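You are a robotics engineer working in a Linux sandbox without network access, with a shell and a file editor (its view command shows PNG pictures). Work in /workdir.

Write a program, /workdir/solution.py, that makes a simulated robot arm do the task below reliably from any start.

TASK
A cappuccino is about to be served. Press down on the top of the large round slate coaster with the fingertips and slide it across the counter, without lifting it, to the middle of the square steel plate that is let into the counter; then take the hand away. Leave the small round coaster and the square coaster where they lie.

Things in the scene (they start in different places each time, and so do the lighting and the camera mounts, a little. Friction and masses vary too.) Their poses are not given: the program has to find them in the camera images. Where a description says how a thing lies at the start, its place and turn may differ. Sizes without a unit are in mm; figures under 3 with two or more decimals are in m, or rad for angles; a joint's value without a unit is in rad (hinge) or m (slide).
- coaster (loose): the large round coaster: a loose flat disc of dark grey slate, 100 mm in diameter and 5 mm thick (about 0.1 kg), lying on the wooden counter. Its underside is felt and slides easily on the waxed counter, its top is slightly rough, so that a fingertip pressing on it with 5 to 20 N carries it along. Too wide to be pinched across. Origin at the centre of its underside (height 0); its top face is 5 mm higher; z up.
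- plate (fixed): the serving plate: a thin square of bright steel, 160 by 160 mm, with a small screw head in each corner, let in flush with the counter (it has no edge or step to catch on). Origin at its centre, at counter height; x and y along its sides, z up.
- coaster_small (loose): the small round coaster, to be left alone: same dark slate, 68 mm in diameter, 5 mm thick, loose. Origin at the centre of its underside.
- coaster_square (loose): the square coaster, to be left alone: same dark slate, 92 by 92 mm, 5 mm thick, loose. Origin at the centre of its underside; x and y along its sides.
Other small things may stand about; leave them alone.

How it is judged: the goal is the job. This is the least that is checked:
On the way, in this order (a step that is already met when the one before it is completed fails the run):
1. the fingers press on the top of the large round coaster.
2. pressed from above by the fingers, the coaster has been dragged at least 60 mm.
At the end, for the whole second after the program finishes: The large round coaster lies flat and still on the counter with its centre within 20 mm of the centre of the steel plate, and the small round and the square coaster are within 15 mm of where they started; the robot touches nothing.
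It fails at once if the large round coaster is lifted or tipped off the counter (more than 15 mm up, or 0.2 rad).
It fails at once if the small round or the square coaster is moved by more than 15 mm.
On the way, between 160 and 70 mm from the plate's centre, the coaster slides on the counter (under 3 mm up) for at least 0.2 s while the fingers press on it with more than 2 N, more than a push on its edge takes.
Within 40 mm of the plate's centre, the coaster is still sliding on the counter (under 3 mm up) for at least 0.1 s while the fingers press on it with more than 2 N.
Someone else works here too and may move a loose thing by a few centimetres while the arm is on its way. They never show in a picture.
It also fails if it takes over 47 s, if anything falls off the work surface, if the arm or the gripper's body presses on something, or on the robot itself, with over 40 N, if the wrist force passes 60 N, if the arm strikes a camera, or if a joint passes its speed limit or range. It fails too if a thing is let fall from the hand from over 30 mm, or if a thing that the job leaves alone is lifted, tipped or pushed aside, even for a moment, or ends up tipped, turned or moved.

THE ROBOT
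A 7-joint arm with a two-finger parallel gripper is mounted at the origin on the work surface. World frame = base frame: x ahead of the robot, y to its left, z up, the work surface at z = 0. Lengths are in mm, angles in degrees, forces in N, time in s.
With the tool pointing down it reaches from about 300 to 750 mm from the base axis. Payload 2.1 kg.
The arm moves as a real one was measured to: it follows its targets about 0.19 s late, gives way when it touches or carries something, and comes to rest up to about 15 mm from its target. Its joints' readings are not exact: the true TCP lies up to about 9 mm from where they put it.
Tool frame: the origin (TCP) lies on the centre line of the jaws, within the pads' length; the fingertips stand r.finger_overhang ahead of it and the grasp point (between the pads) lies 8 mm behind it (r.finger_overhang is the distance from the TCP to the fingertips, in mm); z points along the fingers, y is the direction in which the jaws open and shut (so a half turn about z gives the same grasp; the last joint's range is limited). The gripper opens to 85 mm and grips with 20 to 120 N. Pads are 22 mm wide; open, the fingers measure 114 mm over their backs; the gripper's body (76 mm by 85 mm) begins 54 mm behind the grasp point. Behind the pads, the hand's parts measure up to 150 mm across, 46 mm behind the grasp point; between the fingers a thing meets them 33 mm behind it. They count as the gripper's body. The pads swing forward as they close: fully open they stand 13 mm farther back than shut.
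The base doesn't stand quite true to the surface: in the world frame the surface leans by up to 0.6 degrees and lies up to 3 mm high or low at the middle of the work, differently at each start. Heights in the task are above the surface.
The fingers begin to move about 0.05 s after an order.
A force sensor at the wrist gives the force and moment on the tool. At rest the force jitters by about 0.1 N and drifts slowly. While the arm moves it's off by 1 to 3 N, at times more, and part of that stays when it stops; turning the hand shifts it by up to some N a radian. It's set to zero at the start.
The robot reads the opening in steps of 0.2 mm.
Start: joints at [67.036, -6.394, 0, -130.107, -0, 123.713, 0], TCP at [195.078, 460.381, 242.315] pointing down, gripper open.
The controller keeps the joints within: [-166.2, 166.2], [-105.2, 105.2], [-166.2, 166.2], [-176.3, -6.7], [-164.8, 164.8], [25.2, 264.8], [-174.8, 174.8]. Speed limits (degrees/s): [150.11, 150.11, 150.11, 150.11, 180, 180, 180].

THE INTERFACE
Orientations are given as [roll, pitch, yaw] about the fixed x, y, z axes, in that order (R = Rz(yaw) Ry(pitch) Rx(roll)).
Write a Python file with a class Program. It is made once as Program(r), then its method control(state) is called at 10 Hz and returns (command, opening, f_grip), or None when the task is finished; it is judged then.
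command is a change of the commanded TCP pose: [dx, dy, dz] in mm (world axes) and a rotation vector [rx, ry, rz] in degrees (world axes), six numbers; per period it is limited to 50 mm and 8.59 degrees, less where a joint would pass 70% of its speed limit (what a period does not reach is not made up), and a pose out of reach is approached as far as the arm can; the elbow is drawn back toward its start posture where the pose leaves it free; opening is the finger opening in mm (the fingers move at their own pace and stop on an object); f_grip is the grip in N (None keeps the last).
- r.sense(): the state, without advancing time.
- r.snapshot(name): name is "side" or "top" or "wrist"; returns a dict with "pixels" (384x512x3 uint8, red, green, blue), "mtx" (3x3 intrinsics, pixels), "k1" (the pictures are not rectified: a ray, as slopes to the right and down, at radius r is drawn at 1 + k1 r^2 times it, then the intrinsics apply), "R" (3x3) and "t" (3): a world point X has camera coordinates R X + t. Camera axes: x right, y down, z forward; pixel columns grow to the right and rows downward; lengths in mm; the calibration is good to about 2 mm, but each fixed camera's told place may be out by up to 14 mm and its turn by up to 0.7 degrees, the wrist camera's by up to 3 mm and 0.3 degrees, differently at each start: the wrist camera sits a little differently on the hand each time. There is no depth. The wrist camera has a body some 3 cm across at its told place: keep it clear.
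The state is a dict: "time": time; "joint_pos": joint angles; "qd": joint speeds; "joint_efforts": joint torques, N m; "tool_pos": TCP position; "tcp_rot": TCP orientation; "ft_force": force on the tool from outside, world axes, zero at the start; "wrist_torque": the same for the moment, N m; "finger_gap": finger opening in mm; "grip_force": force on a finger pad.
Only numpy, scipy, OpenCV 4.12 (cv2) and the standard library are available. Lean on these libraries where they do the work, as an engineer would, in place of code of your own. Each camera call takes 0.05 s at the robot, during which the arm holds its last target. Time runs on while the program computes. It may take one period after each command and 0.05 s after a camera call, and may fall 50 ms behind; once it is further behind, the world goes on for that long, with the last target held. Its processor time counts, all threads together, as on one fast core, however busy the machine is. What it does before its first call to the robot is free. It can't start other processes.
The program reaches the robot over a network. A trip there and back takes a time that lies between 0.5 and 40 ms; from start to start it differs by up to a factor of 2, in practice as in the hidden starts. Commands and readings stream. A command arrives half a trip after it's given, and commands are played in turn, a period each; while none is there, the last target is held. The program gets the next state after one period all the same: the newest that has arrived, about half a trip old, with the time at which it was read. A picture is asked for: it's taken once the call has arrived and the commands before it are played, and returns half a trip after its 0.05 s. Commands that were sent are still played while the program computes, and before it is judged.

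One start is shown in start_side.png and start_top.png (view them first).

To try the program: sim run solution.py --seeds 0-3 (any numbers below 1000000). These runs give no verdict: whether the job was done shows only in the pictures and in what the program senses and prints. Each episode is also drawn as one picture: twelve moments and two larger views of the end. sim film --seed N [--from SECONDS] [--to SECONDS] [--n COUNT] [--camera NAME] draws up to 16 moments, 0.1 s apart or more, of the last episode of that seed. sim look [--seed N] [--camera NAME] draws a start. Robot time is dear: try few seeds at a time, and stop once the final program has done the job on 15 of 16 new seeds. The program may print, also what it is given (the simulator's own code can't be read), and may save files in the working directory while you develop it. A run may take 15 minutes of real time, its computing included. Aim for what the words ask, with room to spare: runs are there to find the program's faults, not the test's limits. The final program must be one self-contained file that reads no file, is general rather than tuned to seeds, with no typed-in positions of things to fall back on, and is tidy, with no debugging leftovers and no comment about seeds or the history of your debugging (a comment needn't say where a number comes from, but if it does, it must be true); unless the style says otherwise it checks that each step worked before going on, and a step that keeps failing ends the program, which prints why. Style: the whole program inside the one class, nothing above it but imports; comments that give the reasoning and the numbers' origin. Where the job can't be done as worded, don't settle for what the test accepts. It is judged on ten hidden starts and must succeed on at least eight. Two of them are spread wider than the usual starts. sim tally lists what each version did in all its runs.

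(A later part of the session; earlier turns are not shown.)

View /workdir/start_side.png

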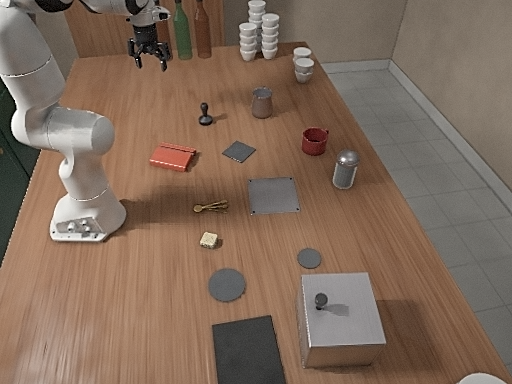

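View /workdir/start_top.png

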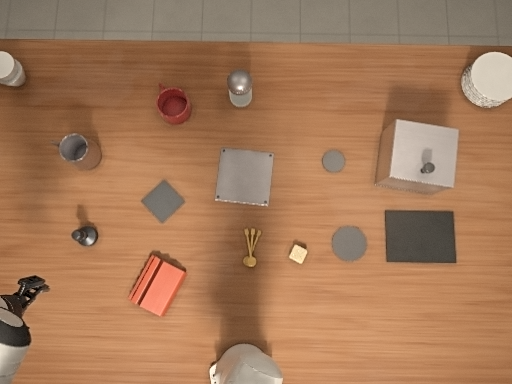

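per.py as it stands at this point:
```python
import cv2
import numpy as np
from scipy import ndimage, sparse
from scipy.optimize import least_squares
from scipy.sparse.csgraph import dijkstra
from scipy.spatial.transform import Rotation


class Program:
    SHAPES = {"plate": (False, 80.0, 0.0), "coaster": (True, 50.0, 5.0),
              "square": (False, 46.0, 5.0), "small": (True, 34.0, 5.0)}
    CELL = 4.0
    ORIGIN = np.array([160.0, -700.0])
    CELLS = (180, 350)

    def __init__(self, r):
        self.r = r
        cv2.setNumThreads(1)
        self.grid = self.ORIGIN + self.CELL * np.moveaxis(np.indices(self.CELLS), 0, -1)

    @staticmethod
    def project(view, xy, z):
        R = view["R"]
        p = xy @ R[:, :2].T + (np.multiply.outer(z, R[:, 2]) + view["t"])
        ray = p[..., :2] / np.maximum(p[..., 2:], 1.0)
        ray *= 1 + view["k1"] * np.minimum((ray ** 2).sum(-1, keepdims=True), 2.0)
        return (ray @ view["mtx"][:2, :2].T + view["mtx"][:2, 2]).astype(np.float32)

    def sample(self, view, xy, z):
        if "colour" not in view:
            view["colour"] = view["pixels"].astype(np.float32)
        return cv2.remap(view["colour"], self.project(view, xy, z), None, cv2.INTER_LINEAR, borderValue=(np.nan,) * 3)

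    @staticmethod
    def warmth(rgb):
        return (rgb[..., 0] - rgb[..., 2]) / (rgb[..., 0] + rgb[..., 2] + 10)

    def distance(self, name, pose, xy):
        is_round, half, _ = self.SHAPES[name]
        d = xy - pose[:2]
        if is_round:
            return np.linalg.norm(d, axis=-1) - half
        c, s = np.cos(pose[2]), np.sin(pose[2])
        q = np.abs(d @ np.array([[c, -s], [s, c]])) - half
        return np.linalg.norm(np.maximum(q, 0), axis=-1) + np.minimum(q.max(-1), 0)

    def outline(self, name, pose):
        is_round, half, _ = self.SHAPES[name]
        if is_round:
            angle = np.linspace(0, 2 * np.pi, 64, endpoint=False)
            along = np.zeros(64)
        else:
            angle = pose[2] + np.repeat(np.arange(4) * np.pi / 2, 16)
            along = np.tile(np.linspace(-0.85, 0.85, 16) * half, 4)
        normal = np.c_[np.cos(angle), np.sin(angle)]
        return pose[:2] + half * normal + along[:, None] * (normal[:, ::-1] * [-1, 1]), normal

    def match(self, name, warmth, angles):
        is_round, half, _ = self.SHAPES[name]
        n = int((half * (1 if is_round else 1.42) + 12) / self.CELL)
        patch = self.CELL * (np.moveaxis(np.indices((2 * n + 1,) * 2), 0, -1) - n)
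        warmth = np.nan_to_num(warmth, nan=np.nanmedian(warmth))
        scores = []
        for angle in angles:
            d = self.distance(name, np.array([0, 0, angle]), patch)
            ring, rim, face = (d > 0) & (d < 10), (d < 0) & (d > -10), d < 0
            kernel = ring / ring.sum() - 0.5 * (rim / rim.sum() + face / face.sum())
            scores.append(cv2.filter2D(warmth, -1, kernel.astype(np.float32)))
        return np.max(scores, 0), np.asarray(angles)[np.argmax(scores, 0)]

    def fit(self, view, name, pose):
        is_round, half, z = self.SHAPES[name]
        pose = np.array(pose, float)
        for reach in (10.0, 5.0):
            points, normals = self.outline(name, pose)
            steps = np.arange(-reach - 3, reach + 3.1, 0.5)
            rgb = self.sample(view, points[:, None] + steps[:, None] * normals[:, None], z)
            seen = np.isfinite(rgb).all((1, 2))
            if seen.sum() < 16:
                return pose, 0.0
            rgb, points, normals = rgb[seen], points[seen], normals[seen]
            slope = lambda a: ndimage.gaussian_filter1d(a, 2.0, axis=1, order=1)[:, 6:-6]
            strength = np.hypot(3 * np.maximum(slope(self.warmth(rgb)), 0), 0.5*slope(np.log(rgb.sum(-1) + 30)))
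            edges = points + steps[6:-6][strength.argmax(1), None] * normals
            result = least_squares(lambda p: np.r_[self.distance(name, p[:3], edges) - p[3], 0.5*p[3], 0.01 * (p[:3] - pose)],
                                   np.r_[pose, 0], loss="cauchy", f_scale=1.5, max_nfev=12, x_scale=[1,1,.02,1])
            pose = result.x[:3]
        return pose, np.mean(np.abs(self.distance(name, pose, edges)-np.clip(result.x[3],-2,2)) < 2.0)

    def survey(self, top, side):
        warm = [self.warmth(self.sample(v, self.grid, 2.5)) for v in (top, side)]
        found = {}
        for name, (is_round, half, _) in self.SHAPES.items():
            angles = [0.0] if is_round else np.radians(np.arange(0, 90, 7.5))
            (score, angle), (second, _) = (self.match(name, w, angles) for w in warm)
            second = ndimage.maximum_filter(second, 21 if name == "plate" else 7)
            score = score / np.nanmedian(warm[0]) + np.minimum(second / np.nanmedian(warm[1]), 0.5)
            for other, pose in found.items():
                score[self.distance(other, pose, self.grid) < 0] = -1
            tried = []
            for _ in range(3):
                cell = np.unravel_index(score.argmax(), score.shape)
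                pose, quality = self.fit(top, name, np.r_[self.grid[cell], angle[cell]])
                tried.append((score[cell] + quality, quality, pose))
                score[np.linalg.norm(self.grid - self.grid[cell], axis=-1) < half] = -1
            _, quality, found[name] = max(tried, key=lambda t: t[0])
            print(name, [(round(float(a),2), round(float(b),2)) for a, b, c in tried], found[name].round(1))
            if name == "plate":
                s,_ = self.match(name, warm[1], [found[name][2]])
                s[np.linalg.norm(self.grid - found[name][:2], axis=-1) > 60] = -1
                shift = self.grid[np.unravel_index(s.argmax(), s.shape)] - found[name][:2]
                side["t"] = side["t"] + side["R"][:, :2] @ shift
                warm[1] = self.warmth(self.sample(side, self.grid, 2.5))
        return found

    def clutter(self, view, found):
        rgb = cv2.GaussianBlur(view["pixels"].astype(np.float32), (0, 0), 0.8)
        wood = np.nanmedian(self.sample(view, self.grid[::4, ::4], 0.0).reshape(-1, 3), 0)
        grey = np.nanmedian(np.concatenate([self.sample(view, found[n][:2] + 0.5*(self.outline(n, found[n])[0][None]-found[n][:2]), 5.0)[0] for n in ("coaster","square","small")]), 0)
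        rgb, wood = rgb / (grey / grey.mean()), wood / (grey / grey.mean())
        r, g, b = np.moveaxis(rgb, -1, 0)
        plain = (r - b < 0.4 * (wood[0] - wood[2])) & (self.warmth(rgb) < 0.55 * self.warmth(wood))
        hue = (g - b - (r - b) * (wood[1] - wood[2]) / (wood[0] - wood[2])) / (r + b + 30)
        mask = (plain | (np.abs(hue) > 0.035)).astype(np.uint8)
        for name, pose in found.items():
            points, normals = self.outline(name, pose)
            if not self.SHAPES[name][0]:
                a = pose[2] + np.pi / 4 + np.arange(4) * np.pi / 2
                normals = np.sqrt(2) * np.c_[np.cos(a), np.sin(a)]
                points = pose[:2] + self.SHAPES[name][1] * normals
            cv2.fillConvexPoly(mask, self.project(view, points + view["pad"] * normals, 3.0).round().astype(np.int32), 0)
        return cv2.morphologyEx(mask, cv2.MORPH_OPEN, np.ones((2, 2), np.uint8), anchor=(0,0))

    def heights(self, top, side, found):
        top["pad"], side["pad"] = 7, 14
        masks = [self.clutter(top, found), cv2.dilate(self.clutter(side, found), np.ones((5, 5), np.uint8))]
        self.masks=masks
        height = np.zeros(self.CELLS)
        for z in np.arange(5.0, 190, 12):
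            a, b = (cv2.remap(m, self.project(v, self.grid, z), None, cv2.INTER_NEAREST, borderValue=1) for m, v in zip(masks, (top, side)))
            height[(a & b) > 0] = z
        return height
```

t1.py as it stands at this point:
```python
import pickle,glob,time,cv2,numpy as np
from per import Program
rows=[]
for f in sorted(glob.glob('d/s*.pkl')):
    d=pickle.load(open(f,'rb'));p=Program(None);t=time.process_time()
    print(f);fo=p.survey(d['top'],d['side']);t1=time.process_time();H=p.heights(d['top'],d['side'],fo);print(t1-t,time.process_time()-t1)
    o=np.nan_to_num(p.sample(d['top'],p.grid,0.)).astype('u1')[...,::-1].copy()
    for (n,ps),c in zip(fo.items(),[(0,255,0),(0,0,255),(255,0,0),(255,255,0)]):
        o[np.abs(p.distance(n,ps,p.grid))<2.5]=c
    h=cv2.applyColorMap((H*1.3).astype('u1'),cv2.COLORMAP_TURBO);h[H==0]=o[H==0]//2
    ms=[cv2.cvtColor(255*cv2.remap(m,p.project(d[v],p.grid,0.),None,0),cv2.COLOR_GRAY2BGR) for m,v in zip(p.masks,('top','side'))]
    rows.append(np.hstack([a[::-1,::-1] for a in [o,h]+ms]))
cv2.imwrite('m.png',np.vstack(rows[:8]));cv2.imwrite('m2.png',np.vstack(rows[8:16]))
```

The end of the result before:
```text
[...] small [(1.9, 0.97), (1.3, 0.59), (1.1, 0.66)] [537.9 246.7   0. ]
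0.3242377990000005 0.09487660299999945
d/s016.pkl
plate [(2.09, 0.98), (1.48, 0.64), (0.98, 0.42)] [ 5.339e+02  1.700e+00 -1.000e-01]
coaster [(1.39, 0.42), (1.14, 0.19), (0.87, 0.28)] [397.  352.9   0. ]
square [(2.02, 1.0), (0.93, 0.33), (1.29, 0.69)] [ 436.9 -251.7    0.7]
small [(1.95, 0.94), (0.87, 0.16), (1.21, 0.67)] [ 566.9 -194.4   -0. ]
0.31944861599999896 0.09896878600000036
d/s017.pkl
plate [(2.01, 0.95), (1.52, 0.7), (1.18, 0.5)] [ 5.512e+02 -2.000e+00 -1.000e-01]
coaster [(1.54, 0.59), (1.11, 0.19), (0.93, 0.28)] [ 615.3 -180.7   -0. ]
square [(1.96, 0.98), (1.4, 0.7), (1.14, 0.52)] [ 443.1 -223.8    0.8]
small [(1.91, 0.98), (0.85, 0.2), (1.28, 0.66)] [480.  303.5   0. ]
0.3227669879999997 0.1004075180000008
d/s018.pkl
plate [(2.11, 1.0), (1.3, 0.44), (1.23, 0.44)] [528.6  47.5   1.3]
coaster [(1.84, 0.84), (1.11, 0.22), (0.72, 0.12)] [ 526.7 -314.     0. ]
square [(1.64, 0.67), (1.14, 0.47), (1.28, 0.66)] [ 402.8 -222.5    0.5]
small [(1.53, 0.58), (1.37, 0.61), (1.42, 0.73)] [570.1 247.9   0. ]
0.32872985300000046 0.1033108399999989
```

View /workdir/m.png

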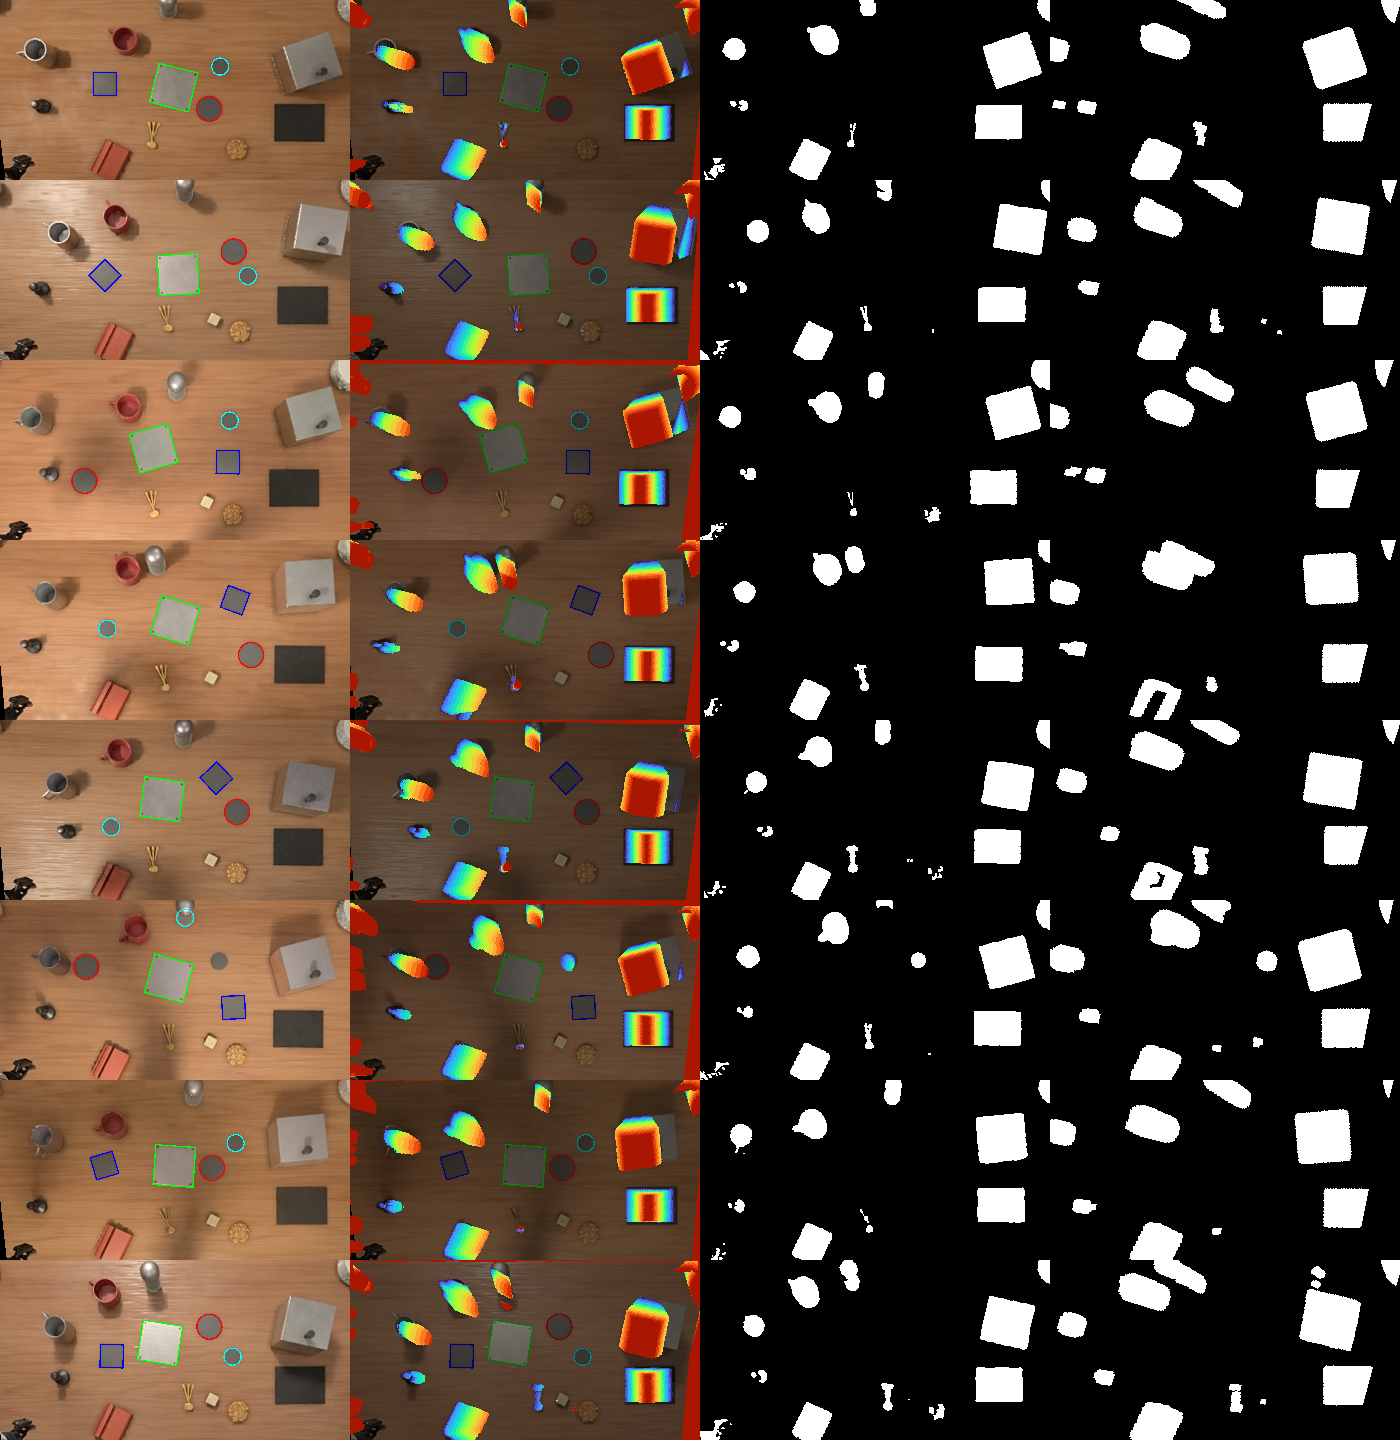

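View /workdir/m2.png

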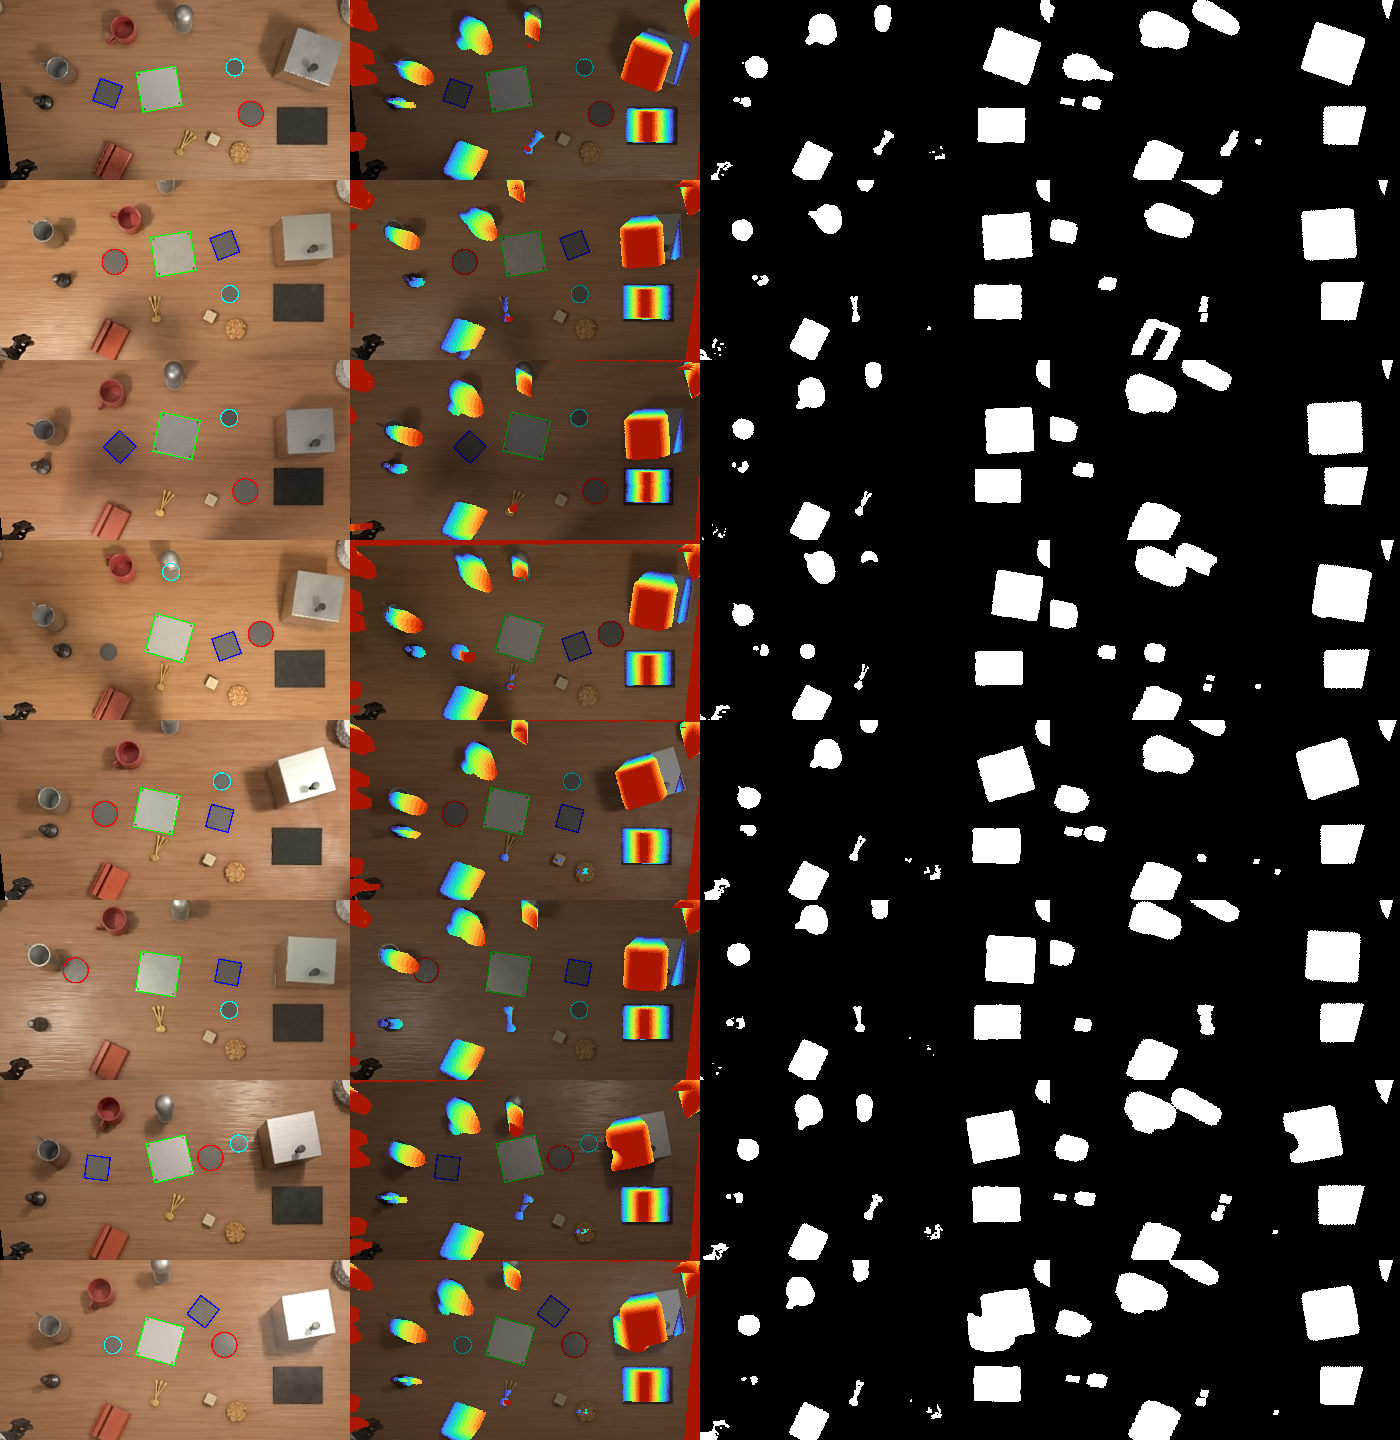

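```bash
cd /workdir; python3 - <<'E'
s=open('per.py').read()
s=s.replace('''strength = np.hypot(3 * np.maximum(slope(self.warmth(rgb)), 0), 0.5*slope(np.log(rgb.sum(-1) + 30)))''','''strength = np.hypot(2 * np.maximum(slope(rgb[..., 0] - rgb[..., 2]), 0), slope(rgb.mean(-1)))''')
s=s.replace('''tried.append((score[cell] + quality, quality, pose))''','''face = self.face(top, name, pose).mean(-1)
                mottle = np.nan_to_num(face.std() / face.mean(), nan=1.0)
                tried.append((score[cell] + quality - 2*mottle, quality, pose))''')
s=s.replace('''    def match(''','''    def face(self, view, name, pose):
        rim = self.outline(name, pose)[0] - pose[:2]
        return self.sample(view, pose[:2] + np.multiply.outer([0.25, 0.5, 0.75], rim), self.SHAPES[name][2]).reshape(-1, 3)

    def match(''')
i=s.index('    def heights')
s=s[:i]+'''    def heights(self, top, side, found):
        top["pad"], side["pad"] = 7, 10
        self.masks=masks = [self.clutter(top, found), self.clutter(side, found)]
        count, labels = cv2.connectedComponents(cv2.dilate(masks[0], np.ones((3,3),np.uint8)))
        labels = (labels*masks[0]).astype(np.uint16)
        levels = np.arange(5.0, 200, 10)
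        layers, agreement = [], []
        for z in levels:
            layer, other = (cv2.remap(m, self.project(v, self.grid, z), None, cv2.INTER_NEAREST) for m, v in ((labels, top), (masks[1], side)))
            layers.append(layer)
            agreement.append(np.bincount(layer.ravel(), other.ravel(), count) / (np.bincount(layer.ravel(), minlength=count) + 1))
        agreement=np.array(agreement)
        best = np.argmax(agreement, 0)
        height = np.zeros(self.CELLS)
        for k in np.unique(best[1:]):
            height[(layers[k] > 0) & (best[layers[k]] == k)] = levels[k]
        for l in range(1,count):
            m=layers[best[l]]==l
            if m.sum()>30: print('   blob',self.grid[m].mean(0).round(),m.sum(),levels[best[l]],(agreement[:,l]*10).astype(int))
        return height
'''
s=s.replace('''        mask = (plain''','''        view['hue']=hue
        mask = (plain''')
open('per.py','w').write(s)
s=open('t1.py').read()
s=s.replace("ms=[cv2.cvtColor(255*cv2.remap(m,p.project(d[v],p.grid,0.),None,0),cv2.COLOR_GRAY2BGR) for m,v in zip(p.masks,('top','side'))]","ms=[cv2.applyColorMap(np.clip(128+2500*cv2.remap(d[v]['hue'].astype('f4'),p.project(d[v],p.grid,0.),None,0),0,255).astype('u1'),cv2.COLORMAP_TURBO) for m,v in zip(p.masks,('top','side'))]")
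open('t1.py','w').write(s)
E
python3 t1.py > out.txt; grep -v blob out.txt | grep '\[' | cut -c1-70; grep blob out.txt | head -40
```

View /workdir/m2.png

```text
plate [(1.85, 0.89), (1.63, 0.84), (0.55, 0.34)] [527.7   3.3   1.3]
coaster [(1.89, 0.95), (0.94, 0.41), (0.9, 0.33)] [ 442.9 -138.5    0.
square [(1.72, 0.98), (1.06, 0.55), (1.26, 0.7)] [541.9 278.5   0. ]
small [(1.95, 1.0), (0.61, 0.47), (0.86, 0.47)] [ 611.9 -182.6    0. ]
plate [(1.98, 0.97), (1.61, 0.83), (0.87, 0.45)] [500.  -14.9   0. ]
coaster [(1.82, 0.95), (1.08, 0.31), (1.05, 0.47)] [ 591.5 -236.2    0
square [(1.78, 0.98), (1.5, 0.72), (1.54, 0.77)] [496.  277.4   0.8]
small [(1.07, 0.7), (1.92, 0.98), (0.52, 0.53)] [ 494.9 -293.3    0. ]
plate [(1.98, 0.97), (1.55, 0.78), (1.28, 0.72)] [5.249e+02 8.340e+01 
coaster [(1.83, 0.95), (1.16, 0.34), (0.53, 0.42)] [394.6 359.7   0. ]
square [(1.84, 0.95), (0.63, 0.41), (1.19, 0.62)] [ 469.8 -213.6    1.
small [(1.92, 1.0), (0.62, 0.48), (1.01, 0.75)] [ 636.  -220.8    0. ]
plate [(1.91, 0.91), (1.44, 0.67), (0.73, 0.42)] [557.1  -1.6   1.3]
coaster [(1.93, 0.98), (1.18, 0.3), (0.29, 0.17)] [ 418.7 -306.2    0.
square [(1.94, 0.98), (0.4, 0.22), (1.34, 0.72)] [ 637.1 -242.3    1.2
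small [(1.86, 1.0), (0.9, 0.75), (1.25, 0.64)] [523.7 268.4   0. ]
plate [(1.98, 0.97), (1.0, 0.22), (0.73, 0.5)] [561.   49.8   1.4]
coaster [(1.92, 0.97), (1.23, 0.31), (0.92, 0.42)] [ 510.2 -250.1    0
square [(1.96, 1.0), (1.35, 0.64), (1.25, 0.66)] [ 644.6 -166.7    0.7
small [(1.77, 0.95), (1.03, 0.44), (0.24, 0.61)] [450.  253.4   0. ]
plate [(1.91, 0.97), (1.51, 0.8), (0.72, 0.39)] [564.4  22.    1.3]
coaster [(1.77, 0.98), (1.13, 0.39), (0.27, 0.28)] [610.5 352.1   0. ]
square [(1.9, 1.0), (1.17, 0.64), (0.2, 0.23)] [ 4.485e+02 -2.365e+02 
small [(1.76, 0.98), (0.06, 0.48), (0.97, 0.77)] [ 632.2 -177.8    0. 
plate [(1.89, 0.89), (1.56, 0.88), (0.94, 0.58)] [ 5.341e+02  9.000e-0
coaster [(1.83, 0.97), (1.13, 0.38), (0.6, 0.47)] [ 527.2 -149.8    0.
square [(1.82, 0.95), (0.15, 0.11), (1.29, 0.73)] [5.365e+02 2.807e+02
small [(1.83, 1.0), (0.05, 0.48), (1.02, 0.8)] [ 626.  -244.6   -0. ]
plate [(1.88, 0.98), (0.94, 0.44), (0.75, 0.37)] [546.3  58.    1.4]
coaster [(1.87, 0.95), (1.09, 0.3), (0.88, 0.53)] [ 609.6 -139.9    0.
square [(1.92, 1.0), (0.78, 0.44), (0.89, 0.64)] [493.2 251.    1.5]
small [(1.9, 0.95), (0.4, 0.56), (0.62, 0.48)] [ 491.3 -232.7    0. ]
plate [(2.02, 0.98), (1.29, 0.58), (0.63, 0.39)] [5.218e+02 6.100e+01 
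coaster [(1.91, 0.97), (1.1, 0.33), (0.15, 0.0)] [ 423.2 -305.2    0. 
square [(1.91, 1.0), (1.31, 0.73), (0.46, 0.41)] [505.2 267.7   1.2]
small [(1.86, 0.97), (-0.33, 0.25), (0.49, 0.56)] [ 608.8 -240.4    0.
plate [(1.94, 0.95), (1.42, 0.72), (0.66, 0.23)] [5.823e+02 4.600e+00 
coaster [(1.82, 0.97), (1.08, 0.25), (0.92, 0.42)] [550.9 239.2   0. ]
square [(1.89, 0.97), (1.38, 0.7), (1.18, 0.56)] [ 6.170e+02 -2.008e+0
small [(1.88, 0.98), (0.77, 0.72), (1.1, 0.52)] [ 421.4 -221.8    0. ]
plate [(1.91, 0.92), (1.31, 0.72), (0.82, 0.48)] [574.3  -8.3   1.4]
coaster [(1.76, 0.86), (0.97, 0.39), (0.36, 0.45)] [ 351.8 -282.6    0
square [(1.52, 0.88), (1.3, 0.66), (1.27, 0.66)] [529.4 218.1   0.8]
small [(1.81, 0.97), (0.73, 0.72), (0.57, 0.56)] [ 646.9 -219.6    0. 
plate [(1.99, 0.98), (0.78, 0.12), (1.11, 0.75)] [485.9  19.2   1.3]
coaster [(1.85, 1.0), (1.12, 0.38), (0.25, 0.19)] [ 502.4 -344.8    0.
square [(1.84, 0.95), (1.39, 0.7), (0.52, 0.36)] [ 4.536e+02 -2.080e+0
small [(1.7, 1.0), (0.91, 0.72), (0.08, 0.27)] [429.9 263.1   0. ]
plate [(2.05, 0.98), (1.57, 0.81), (0.43, 0.38)] [513.5  71.8   1.4]
coaster [(1.96, 0.95), (1.24, 0.39), (0.56, 0.52)] [501.2 278.5   0. ]
square [(1.93, 0.97), (0.36, 0.28), (0.32, 0.27)] [ 484.1 -180.5    1.
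small [(1.91, 0.95), (0.24, 0.22), (0.85, 0.56)] [ 632.7 -189.     0. 
plate [(1.9, 0.97), (1.45, 0.7), (1.21, 0.67)] [581.5  65.2   1.4]
coaster [(1.3, 0.41), (1.34, 0.62), (1.02, 0.45)] [596.9 395.    0. ]
square [(1.93, 0.95), (1.45, 0.69), (1.34, 0.64)] [ 588.  -215.2    1.
small [(1.79, 0.95), (1.22, 0.53), (0.94, 0.58)] [ 438.7 -219.4    0. 
plate [(1.95, 0.98), (1.53, 0.8), (1.17, 0.78)] [5.63e+02 1.86e+01 2.0
coaster [(1.54, 0.62), (1.17, 0.38), (0.35, 0.36)] [ 565.7 -143.2    0
square [(1.83, 0.92), (1.4, 0.86), (0.16, 0.31)] [525.4 308.5   1.4]
small [(-0.22, 0.17), (1.21, 0.67), (0.8, 0.62)] [ 623.6 -257.2    0. 
plate [(2.02, 1.0), (0.97, 0.39), (0.57, 0.08)] [553.2  57.2   1.3]
coaster [(1.76, 0.91), (1.11, 0.25), (0.42, 0.16)] [ 536.7 -197.7    0
square [(1.89, 0.98), (0.46, 0.25), (1.16, 0.67)] [ 670.7 -113.2    0.
small [(1.72, 0.83), (0.15, 0.41), (0.69, 0.56)] [537.4 247.2   0. ]
plate [(2.0, 0.98), (1.52, 0.75), (0.76, 0.52)] [ 5.339e+02  1.700e+00
coaster [(1.93, 1.0), (1.31, 0.42), (0.36, 0.42)] [397.  353.1   0. ]
square [(1.95, 1.0), (0.41, 0.48), (1.27, 0.73)] [ 436.5 -251.5    0.7
small [(1.96, 1.0), (0.02, 0.45), (0.44, 0.44)] [ 567.1 -194.1   -0. ]
plate [(1.94, 0.94), (1.54, 0.81), (0.75, 0.45)] [ 5.516e+02 -2.000e+0
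coaster [(1.87, 0.95), (1.31, 0.42), (0.41, 0.38)] [ 615.3 -180.7   -0
square [(1.9, 0.95), (1.35, 0.69), (0.37, 0.36)] [ 443.4 -225.     0.8
small [(1.78, 0.89), (0.88, 0.56), (0.99, 0.56)] [481.2 302.5   0. ]
plate [(1.98, 0.94), (0.91, 0.11), (0.78, 0.41)] [528.7  47.7   1.3]
coaster [(1.93, 0.97), (1.28, 0.42), (0.26, 0.19)] [ 526.6 -314.     0
square [(1.94, 1.0), (0.95, 0.45), (1.23, 0.67)] [ 402.8 -222.5    0.5
small [(1.9, 1.0), (0.08, 0.28), (1.06, 0.77)] [570.3 247.9   0. ]
   blob [830. 665.] 117 135.0 [0 0 0 0 0 0 0 0 0 0 2 6 8 9 9 8 8 8 8 8]
   blob [ 835. -673.] 328 25.0 [8 8 8 8 7 7 6 6 5 5 4 4 3 3 3 2 2 2 2 2]
   blob [843.  27.] 278 25.0 [6 7 7 7 6 6 6 5 6 5 6 6 6 5 3 2 1 0 0 0]
   blob [701. 191.] 633 55.0 [7 8 8 8 8 8 8 7 6 5 4 3 2 1 1 0 0 0 0 0]
   blob [649. 510.] 331 105.0 [0 0 0 0 0 1 2 3 5 6 7 6 5 3 2 1 0 0 0 0]
   blob [ 600. -490.] 1719 135.0 [4 4 4 5 5 6 6 6 7 7 8 9 9 9 8 8 7 6 6 5]
   blob [455. 524.] 106 25.0 [3 4 5 4 2 0 0 0 0 0 0 1 1 0 0 0 0 0 0 0]
   blob [ 390. -495.] 1573 5.0 [9 8 8 8 8 7 7 6 6 5 5 4 4 3 3 2 2 1 1 0]
   blob [327.  76.] 65 165.0 [3 1 0 0 0 0 0 0 0 0 0 0 0 1 2 3 4 4 3 1]
   blob [238. 255.] 1075 15.0 [9 9 9 8 7 6 5 5 4 3 2 1 1 0 0 0 0 0 0 0]
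   blob [200. 635.] 181 5.0 [0 0 0 0 0 0 0 0 0 0 0 0 0 0 0 0 0 0 0 0]
   blob [842. 687.] 83 95.0 [0 0 0 0 0 0 0 0 3 7 7 6 5 4 5 6 7 6 3 1]
   blob [ 826. -676.] 349 45.0 [3 4 5 6 7 7 6 6 5 5 4 3 3 3 2 2 2 2 2 1]
   blob [801. -38.] 292 115.0 [5 5 5 5 5 5 5 5 5 5 6 6 6 5 3 2 1 0 0 0]
   blob [712. 224.] 619 45.0 [7 8 8 8 8 8 8 7 6 5 3 2 1 0 0 0 0 0 0 0]
   blob [ 636. -515.] 1694 145.0 [4 4 4 5 5 5 6 6 6 7 7 8 8 8 8 8 8 7 7 6]
   blob [645. 427.] 336 95.0 [0 0 0 1 2 3 4 5 6 6 5 4 3 1 0 0 0 0 0 0]
   blob [449. 527.] 77 5.0 [7 7 5 2 0 0 0 0 0 0 0 0 0 0 0 0 0 0 0 0]
   blob [ 378. -499.] 1584 25.0 [7 7 7 7 7 7 7 7 6 6 5 5 5 4 4 3 3 2 2 1]
   blob [319.  33.] 120 5.0 [5 3 1 0 0 0 0 0 0 0 0 0 0 0 0 0 0 1 2 3]
   blob [228. 244.] 1031 5.0 [9 9 8 7 6 6 5 4 3 2 1 1 0 0 0 0 0 0 0 0]
   blob [212. 612.] 99 5.0 [0 0 0 0 0 0 0 0 0 0 0 0 0 0 0 0 0 0 0 0]
   blob [174. 682.] 73 5.0 [0 0 0 0 0 0 0 0 0 0 0 0 0 0 0 0 0 0 0 0]
   blob [866. -59.] 1946 195.0 [0 0 0 0 0 0 0 0 0 0 0 0 0 0 0 7 8 8 8 8]
   blob [ 814. -660.] 678 35.0 [4 4 4 4 4 4 4 4 3 3 3 3 2 2 2 2 2 2 2 1]
   blob [803. 682.] 146 115.0 [0 0 0 0 0 0 0 0 0 4 8 8 8 8 8 8 8 8 8 8]
   blob [736.  -7.] 309 105.0 [4 5 5 5 6 6 6 6 6 7 7 6 6 4 3 2 0 0 0 0]
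   blob [ 624. -493.] 1660 135.0 [4 4 5 5 5 6 6 7 7 8 8 8 9 9 9 8 7 7 6 6]
   blob [680. 184.] 671 35.0 [8 8 8 9 9 8 8 7 6 5 4 3 2 1 0 0 0 0 0 0]
   blob [622. 529.] 321 95.0 [0 0 0 1 2 3 4 5 7 8 7 5 4 2 1 0 0 0 0 0]
   blob [ 367. -463.] 1475 35.0 [7 7 7 7 7 7 7 7 6 6 5 5 5 4 4 3 3 2 1 1]
   blob [421. 494.] 136 15.0 [5 7 6 4 2 1 0 0 0 0 1 0 0 0 0 0 0 0 0 0]
   blob [327.  93.] 44 5.0 [0 0 0 0 0 0 0 0 0 0 0 0 0 0 0 0 0 0 0 0]
   blob [ 258. -234.] 152 5.0 [0 0 0 0 0 0 0 0 0 0 0 0 0 0 0 0 0 0 0 0]
   blob [269.  83.] 45 5.0 [0 0 0 0 0 0 0 0 0 0 0 0 0 0 0 0 0 0 0 0]
   blob [189. 645.] 142 5.0 [0 0 0 0 0 0 0 0 0 0 0 0 0 0 0 0 0 0 0 0]
   blob [ 875. -531.] 143 195.0 [0 0 0 0 0 0 0 0 0 0 0 0 0 0 0 0 0 0 0 7]
   blob [ 826. -672.] 401 35.0 [4 4 5 5 5 5 4 4 4 4 4 3 3 2 2 2 2 2 2 1]
   blob [824. 645.] 58 135.0 [0 0 0 0 0 0 0 0 0 0 0 4 9 9 9 9 8 9 9 9]
   blob [753.  68.] 327 115.0 [4 5 5 6 6 6 7 7 7 8 8 8 8 7 6 5 4 4 3 2]
```

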